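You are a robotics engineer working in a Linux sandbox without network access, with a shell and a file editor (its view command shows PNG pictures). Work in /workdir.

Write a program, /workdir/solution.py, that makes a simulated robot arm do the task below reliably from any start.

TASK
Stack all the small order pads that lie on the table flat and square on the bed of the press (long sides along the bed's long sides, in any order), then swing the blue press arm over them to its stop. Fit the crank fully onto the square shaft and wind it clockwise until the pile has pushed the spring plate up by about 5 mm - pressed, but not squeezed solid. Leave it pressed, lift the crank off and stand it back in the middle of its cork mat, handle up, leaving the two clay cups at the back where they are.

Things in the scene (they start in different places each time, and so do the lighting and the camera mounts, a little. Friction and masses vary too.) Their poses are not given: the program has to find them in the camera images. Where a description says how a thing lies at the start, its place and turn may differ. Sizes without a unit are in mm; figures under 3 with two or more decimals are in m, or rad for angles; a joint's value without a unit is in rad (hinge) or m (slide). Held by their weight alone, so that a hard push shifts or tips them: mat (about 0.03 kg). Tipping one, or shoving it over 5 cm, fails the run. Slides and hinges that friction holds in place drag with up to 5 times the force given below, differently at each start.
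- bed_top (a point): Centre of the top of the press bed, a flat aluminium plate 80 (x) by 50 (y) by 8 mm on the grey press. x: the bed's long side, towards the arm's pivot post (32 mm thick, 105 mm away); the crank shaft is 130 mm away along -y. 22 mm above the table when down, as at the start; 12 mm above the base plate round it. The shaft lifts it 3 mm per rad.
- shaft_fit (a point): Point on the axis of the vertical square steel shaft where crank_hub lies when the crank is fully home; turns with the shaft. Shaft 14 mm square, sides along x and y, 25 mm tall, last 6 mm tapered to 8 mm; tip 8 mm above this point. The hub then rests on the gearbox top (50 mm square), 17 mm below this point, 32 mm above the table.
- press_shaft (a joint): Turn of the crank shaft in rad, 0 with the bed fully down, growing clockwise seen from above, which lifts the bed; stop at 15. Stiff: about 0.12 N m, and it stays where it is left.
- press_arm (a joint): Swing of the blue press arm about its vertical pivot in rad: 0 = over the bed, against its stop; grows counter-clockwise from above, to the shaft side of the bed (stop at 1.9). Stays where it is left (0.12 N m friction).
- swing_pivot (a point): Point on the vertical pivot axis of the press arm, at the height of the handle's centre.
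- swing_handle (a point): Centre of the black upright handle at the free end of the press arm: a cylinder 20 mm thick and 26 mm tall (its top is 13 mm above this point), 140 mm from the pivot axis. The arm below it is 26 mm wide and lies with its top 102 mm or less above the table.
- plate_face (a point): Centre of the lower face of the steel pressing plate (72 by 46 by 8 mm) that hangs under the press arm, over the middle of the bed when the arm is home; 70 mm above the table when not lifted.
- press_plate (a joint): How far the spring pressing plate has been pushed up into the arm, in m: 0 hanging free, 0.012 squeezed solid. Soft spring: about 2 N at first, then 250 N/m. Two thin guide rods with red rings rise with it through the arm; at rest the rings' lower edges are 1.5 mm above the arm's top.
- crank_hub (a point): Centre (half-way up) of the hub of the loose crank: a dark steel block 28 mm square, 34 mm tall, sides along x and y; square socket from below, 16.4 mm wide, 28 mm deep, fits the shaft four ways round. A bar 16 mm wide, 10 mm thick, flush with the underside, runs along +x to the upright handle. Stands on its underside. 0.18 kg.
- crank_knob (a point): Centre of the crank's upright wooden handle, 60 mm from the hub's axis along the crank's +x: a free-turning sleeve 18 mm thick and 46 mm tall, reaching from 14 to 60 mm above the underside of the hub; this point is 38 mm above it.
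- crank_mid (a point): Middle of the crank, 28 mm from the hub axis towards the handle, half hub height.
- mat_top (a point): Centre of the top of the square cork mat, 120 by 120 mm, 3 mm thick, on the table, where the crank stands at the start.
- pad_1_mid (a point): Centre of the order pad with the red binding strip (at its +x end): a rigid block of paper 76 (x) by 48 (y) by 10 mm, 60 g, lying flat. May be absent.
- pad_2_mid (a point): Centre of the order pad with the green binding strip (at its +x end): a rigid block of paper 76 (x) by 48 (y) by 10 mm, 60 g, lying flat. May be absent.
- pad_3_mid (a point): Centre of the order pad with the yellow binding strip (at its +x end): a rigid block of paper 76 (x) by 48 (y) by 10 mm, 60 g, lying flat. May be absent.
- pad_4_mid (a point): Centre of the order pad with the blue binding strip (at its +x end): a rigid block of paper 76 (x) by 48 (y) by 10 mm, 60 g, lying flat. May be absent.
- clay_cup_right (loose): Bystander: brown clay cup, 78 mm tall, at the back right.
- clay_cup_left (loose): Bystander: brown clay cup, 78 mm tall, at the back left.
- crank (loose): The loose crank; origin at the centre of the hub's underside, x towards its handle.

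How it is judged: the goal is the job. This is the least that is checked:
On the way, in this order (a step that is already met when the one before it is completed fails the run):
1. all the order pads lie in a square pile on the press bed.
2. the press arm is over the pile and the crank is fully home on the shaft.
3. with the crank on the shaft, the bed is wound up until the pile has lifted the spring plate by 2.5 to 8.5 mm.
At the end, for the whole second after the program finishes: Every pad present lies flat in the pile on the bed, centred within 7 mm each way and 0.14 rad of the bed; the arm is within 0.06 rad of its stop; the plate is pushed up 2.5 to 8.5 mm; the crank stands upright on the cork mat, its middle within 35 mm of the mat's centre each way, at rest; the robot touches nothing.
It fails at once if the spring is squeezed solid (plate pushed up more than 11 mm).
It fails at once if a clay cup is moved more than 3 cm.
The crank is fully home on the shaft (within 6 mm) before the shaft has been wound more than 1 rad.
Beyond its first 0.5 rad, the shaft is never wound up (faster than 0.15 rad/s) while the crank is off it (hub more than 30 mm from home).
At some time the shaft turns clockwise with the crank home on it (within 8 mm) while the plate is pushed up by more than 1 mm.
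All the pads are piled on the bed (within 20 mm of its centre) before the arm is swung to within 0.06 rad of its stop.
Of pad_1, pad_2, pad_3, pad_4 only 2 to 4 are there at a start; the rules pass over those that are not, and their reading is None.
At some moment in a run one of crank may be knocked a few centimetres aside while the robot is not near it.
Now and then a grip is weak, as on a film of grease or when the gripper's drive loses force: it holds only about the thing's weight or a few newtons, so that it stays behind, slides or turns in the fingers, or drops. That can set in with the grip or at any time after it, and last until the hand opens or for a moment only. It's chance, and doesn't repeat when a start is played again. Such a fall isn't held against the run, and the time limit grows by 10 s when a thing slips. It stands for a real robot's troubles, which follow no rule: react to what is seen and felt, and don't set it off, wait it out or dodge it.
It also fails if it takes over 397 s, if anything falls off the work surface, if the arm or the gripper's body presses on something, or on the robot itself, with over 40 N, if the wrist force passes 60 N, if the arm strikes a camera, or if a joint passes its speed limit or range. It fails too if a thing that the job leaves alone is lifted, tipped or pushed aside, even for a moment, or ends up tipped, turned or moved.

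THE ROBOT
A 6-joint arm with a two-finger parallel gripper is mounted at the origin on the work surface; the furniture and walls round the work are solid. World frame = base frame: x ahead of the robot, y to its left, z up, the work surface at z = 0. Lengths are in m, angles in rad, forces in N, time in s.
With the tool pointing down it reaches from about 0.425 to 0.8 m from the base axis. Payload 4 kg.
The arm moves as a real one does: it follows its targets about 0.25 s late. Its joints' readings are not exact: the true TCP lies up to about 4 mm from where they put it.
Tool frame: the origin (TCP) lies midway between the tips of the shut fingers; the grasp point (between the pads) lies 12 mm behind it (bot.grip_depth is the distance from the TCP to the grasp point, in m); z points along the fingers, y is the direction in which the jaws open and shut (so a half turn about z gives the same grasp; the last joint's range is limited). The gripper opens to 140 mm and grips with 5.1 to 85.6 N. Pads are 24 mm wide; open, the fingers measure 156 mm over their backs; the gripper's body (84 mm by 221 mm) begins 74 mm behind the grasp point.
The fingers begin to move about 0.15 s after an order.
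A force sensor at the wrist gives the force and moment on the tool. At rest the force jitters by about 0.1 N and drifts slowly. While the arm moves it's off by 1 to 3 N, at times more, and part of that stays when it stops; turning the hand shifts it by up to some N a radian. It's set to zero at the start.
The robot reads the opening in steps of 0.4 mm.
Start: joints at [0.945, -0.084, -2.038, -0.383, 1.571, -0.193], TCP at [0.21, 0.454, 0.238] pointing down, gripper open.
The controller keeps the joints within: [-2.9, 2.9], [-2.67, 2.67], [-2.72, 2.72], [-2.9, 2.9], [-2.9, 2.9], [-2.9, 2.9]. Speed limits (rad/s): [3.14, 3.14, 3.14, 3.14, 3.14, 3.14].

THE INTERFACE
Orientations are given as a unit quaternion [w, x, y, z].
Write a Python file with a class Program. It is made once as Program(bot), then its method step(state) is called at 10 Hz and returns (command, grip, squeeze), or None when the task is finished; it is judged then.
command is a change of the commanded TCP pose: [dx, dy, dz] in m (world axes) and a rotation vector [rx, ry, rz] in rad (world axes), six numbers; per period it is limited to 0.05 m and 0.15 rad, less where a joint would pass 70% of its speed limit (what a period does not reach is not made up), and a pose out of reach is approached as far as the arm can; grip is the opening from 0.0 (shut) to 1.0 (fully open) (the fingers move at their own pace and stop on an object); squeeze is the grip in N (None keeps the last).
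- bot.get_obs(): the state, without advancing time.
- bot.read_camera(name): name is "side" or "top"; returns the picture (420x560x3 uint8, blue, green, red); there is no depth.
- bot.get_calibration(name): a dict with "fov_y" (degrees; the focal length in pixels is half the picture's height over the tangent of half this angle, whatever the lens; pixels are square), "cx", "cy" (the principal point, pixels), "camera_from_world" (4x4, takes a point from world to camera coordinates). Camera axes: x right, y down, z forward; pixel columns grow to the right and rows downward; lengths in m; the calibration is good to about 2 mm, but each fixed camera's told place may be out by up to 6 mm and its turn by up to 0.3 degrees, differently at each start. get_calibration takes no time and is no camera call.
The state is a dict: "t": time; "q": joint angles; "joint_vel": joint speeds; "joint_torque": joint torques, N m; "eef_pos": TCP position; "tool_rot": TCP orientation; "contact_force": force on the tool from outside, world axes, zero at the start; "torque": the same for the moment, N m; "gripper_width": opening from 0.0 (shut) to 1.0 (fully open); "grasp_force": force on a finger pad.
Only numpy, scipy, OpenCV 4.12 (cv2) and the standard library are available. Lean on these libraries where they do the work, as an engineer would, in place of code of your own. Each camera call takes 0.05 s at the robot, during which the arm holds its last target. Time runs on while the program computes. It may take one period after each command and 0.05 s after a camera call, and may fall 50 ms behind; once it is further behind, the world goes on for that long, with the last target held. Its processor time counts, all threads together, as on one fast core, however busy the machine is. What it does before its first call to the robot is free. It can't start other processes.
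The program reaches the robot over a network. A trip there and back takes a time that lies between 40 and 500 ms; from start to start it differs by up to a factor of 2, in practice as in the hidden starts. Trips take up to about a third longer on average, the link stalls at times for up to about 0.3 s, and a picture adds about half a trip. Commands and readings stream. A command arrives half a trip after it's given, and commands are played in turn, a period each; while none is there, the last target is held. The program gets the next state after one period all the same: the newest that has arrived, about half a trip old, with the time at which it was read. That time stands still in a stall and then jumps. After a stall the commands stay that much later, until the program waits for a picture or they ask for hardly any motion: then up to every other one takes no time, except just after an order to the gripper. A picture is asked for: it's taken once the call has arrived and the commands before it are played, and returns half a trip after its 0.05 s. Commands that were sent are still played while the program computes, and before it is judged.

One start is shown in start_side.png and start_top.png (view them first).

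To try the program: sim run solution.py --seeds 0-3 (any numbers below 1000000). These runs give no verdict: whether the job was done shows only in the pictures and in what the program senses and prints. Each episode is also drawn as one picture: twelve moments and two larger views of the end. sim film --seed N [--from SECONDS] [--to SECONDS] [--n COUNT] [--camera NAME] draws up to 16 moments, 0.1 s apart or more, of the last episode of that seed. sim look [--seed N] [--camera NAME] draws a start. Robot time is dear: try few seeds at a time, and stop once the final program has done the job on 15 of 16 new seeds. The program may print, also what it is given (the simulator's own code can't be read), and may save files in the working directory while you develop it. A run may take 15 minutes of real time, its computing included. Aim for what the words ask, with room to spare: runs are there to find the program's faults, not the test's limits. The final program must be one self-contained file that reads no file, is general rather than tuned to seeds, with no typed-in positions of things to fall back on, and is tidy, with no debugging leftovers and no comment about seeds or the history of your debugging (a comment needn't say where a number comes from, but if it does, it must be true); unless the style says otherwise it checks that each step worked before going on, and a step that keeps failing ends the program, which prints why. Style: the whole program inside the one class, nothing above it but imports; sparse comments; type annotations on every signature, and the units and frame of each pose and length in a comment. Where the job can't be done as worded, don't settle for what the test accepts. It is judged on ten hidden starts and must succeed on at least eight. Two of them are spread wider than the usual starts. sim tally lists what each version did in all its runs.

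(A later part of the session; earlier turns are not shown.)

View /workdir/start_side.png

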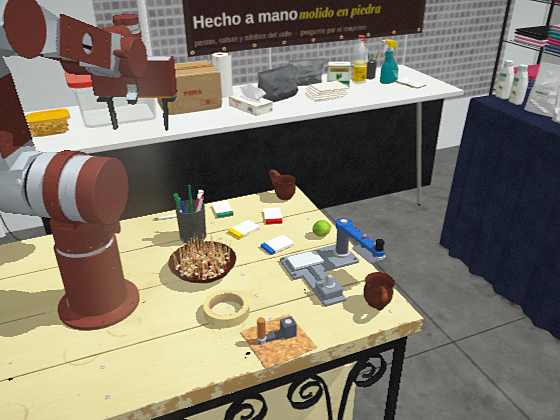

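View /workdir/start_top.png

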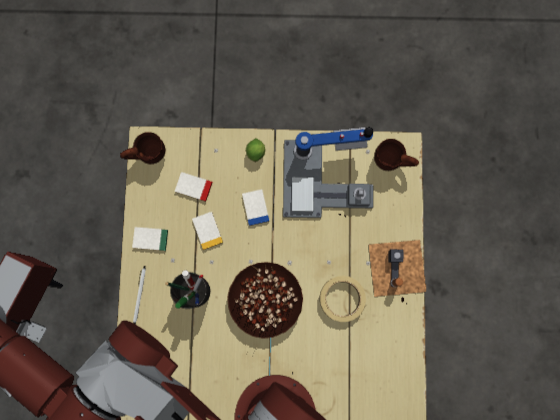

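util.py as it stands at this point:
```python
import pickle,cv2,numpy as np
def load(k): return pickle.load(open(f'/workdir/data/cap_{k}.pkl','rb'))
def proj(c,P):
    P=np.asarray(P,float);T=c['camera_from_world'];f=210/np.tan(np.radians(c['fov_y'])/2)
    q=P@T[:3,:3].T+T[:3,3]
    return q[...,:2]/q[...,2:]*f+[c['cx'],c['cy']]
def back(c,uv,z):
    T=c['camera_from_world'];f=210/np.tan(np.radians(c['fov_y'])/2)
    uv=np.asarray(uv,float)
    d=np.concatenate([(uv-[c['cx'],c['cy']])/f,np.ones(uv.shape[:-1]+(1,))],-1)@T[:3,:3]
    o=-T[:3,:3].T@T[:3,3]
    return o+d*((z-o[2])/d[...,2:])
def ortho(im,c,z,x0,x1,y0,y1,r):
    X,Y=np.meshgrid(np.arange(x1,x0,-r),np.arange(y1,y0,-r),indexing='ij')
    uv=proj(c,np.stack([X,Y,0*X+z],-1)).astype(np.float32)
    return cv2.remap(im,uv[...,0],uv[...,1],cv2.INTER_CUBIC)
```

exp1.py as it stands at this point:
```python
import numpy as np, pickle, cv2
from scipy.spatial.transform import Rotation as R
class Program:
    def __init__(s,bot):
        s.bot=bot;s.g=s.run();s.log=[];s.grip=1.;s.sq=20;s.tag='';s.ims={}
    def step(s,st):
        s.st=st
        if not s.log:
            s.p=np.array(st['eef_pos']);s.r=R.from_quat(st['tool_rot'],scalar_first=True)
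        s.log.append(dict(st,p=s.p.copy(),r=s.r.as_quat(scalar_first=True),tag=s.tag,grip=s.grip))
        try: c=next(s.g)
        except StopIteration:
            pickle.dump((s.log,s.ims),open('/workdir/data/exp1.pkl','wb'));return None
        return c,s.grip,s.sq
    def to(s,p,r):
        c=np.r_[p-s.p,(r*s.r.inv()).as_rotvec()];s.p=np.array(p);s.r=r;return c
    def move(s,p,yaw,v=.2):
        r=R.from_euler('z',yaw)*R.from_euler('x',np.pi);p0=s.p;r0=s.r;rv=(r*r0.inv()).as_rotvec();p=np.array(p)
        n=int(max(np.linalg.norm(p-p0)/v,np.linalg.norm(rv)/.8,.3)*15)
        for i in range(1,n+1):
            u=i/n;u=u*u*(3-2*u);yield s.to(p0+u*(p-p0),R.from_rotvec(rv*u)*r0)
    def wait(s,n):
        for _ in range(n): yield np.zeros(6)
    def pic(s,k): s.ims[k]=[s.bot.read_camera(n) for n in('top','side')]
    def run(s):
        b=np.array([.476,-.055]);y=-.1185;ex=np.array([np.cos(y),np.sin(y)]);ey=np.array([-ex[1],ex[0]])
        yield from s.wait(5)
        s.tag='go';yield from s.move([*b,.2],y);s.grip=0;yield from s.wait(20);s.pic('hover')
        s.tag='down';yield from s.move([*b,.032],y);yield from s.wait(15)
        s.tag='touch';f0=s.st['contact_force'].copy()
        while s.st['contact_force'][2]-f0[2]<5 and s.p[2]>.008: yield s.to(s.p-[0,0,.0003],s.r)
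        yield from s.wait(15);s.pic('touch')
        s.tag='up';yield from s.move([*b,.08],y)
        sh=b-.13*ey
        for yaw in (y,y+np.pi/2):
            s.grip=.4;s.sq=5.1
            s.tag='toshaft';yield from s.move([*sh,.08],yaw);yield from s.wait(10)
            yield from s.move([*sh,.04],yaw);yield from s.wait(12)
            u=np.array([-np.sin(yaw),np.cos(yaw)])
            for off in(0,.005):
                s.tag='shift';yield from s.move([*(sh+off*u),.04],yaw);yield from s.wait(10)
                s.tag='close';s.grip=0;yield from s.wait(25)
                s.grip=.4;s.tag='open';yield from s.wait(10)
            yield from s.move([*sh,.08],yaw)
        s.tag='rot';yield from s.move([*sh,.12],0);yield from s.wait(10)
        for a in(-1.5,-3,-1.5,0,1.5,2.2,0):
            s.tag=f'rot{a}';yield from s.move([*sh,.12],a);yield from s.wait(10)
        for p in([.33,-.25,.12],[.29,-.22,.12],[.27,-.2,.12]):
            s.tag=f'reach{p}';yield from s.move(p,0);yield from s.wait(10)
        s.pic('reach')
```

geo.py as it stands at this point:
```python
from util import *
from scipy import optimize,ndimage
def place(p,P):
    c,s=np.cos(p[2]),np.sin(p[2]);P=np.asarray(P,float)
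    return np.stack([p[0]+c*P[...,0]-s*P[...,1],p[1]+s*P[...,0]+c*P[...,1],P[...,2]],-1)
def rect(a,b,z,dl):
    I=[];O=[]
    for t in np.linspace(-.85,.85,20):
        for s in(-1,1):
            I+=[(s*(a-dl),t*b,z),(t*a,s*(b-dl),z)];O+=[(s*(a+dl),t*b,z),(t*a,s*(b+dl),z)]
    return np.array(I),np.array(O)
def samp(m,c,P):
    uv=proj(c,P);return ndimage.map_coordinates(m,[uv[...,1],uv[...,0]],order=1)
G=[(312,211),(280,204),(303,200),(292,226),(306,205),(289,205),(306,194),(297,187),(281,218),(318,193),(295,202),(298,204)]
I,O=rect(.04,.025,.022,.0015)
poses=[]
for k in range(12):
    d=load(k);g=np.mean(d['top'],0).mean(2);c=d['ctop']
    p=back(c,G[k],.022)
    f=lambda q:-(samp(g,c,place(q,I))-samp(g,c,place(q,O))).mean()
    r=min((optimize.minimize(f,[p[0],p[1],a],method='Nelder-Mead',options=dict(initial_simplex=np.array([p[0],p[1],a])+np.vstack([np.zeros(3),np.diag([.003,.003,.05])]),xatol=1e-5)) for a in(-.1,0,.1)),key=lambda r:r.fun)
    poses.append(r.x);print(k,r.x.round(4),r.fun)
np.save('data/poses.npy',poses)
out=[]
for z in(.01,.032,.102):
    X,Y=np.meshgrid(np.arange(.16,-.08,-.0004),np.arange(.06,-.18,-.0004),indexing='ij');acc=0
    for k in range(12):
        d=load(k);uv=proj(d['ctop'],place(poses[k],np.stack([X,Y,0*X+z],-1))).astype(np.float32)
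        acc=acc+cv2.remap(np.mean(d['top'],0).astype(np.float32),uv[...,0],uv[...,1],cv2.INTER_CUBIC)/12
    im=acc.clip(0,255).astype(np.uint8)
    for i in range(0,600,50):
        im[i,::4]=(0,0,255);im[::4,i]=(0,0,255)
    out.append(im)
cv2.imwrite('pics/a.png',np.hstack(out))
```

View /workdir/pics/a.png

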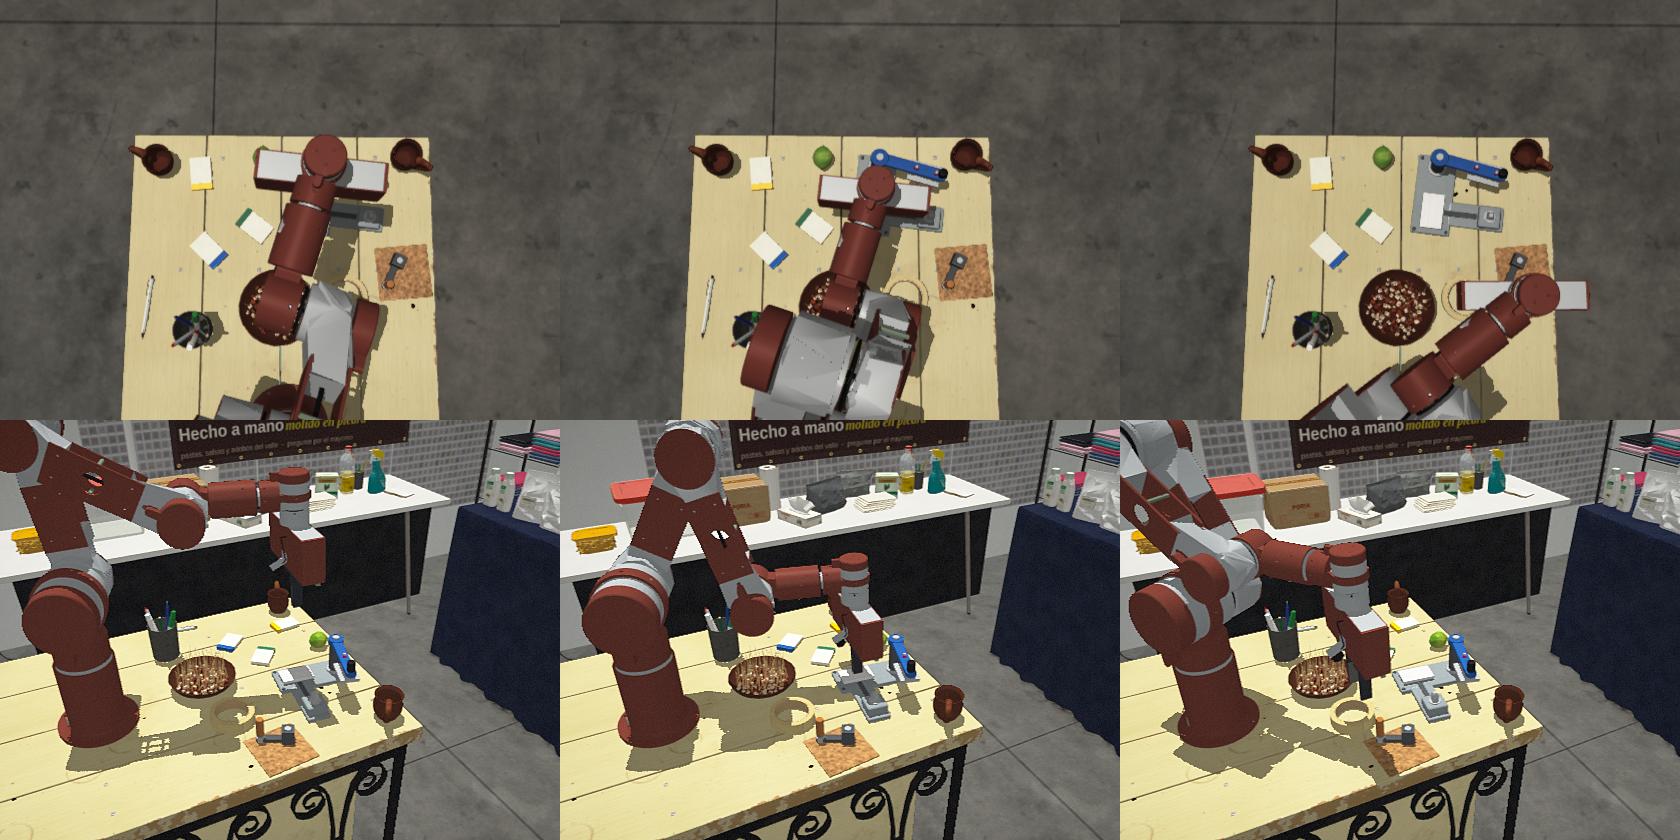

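```bash
cd /workdir; python3 - <<'E'
from util import *
log,ims=pickle.load(open('data/exp1.pkl','rb'))
d=load(0);c=d['cside']
out=[]
for k,(u,v),p in(('hover',(290,135),(.479,-.051,.21)),('touch',(290,205),(.479,-.051,.022)),('reach',(240,210),(.2766,-.1986,.133))):
    im=cv2.resize(ims[k][1][v-70:v+70,u-60:u+60],None,fx=5,fy=5,interpolation=cv2.INTER_CUBIC)
    for dx in(0,-.042,-.08,-.12):
      for dz in(0,.05,.086,.15,.2,.25):
        q=(proj(c,np.array(p)+[dx+.003,0,dz])-[u-60,v-70]+.5)*5
        cv2.circle(im,tuple(q.astype(int)),2,(0,255,0),-1)
    out.append(im)
o2=[]
for k,(u,v),P in((0,(345,235),None),(0,(385,280),None),(0,(185,225),None)):
    im=cv2.resize(d['side'][0][v-60:v+60,u-60:u+60],None,fx=5,fy=5,interpolation=cv2.INTER_CUBIC)
    b=np.array([.479,-.0549,0]);y=-.1185;ex=np.array([np.cos(y),np.sin(y),0]);ey=np.array([-ex[1],ex[0],0])
    off=np.array([-.008,0,0])
    for base,zs in((b+.105*ex,(.01,.09,.1,.11,.12)),(back(d['ctop'],(383,173),.128)*[1,1,0],(.1,.11,.12,.13)),(back(d['ctop'],(407,155),.06)*[1,1,0],(0,.05,.078,.1)),(np.array([.26,.022,0]),(0,.05,.07,.09,.11)),(np.array([.21,.205,0]),(0,.1,.15,.18,.2))):
        for z in zs:
            q=(proj(c,base+off+[0,0,z])-[u-60,v-60]+.5)*5
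            cv2.circle(im,tuple(q.astype(int)),2,(0,255,0),-1);cv2.putText(im,str(int(z*1000)),tuple(q.astype(int)+[20,3]),0,.35,(255,0,255))
    o2.append(im)
cv2.imwrite('pics/a.png',np.vstack([np.hstack(out),np.hstack(o2)]))
E
```

View /workdir/pics/a.png

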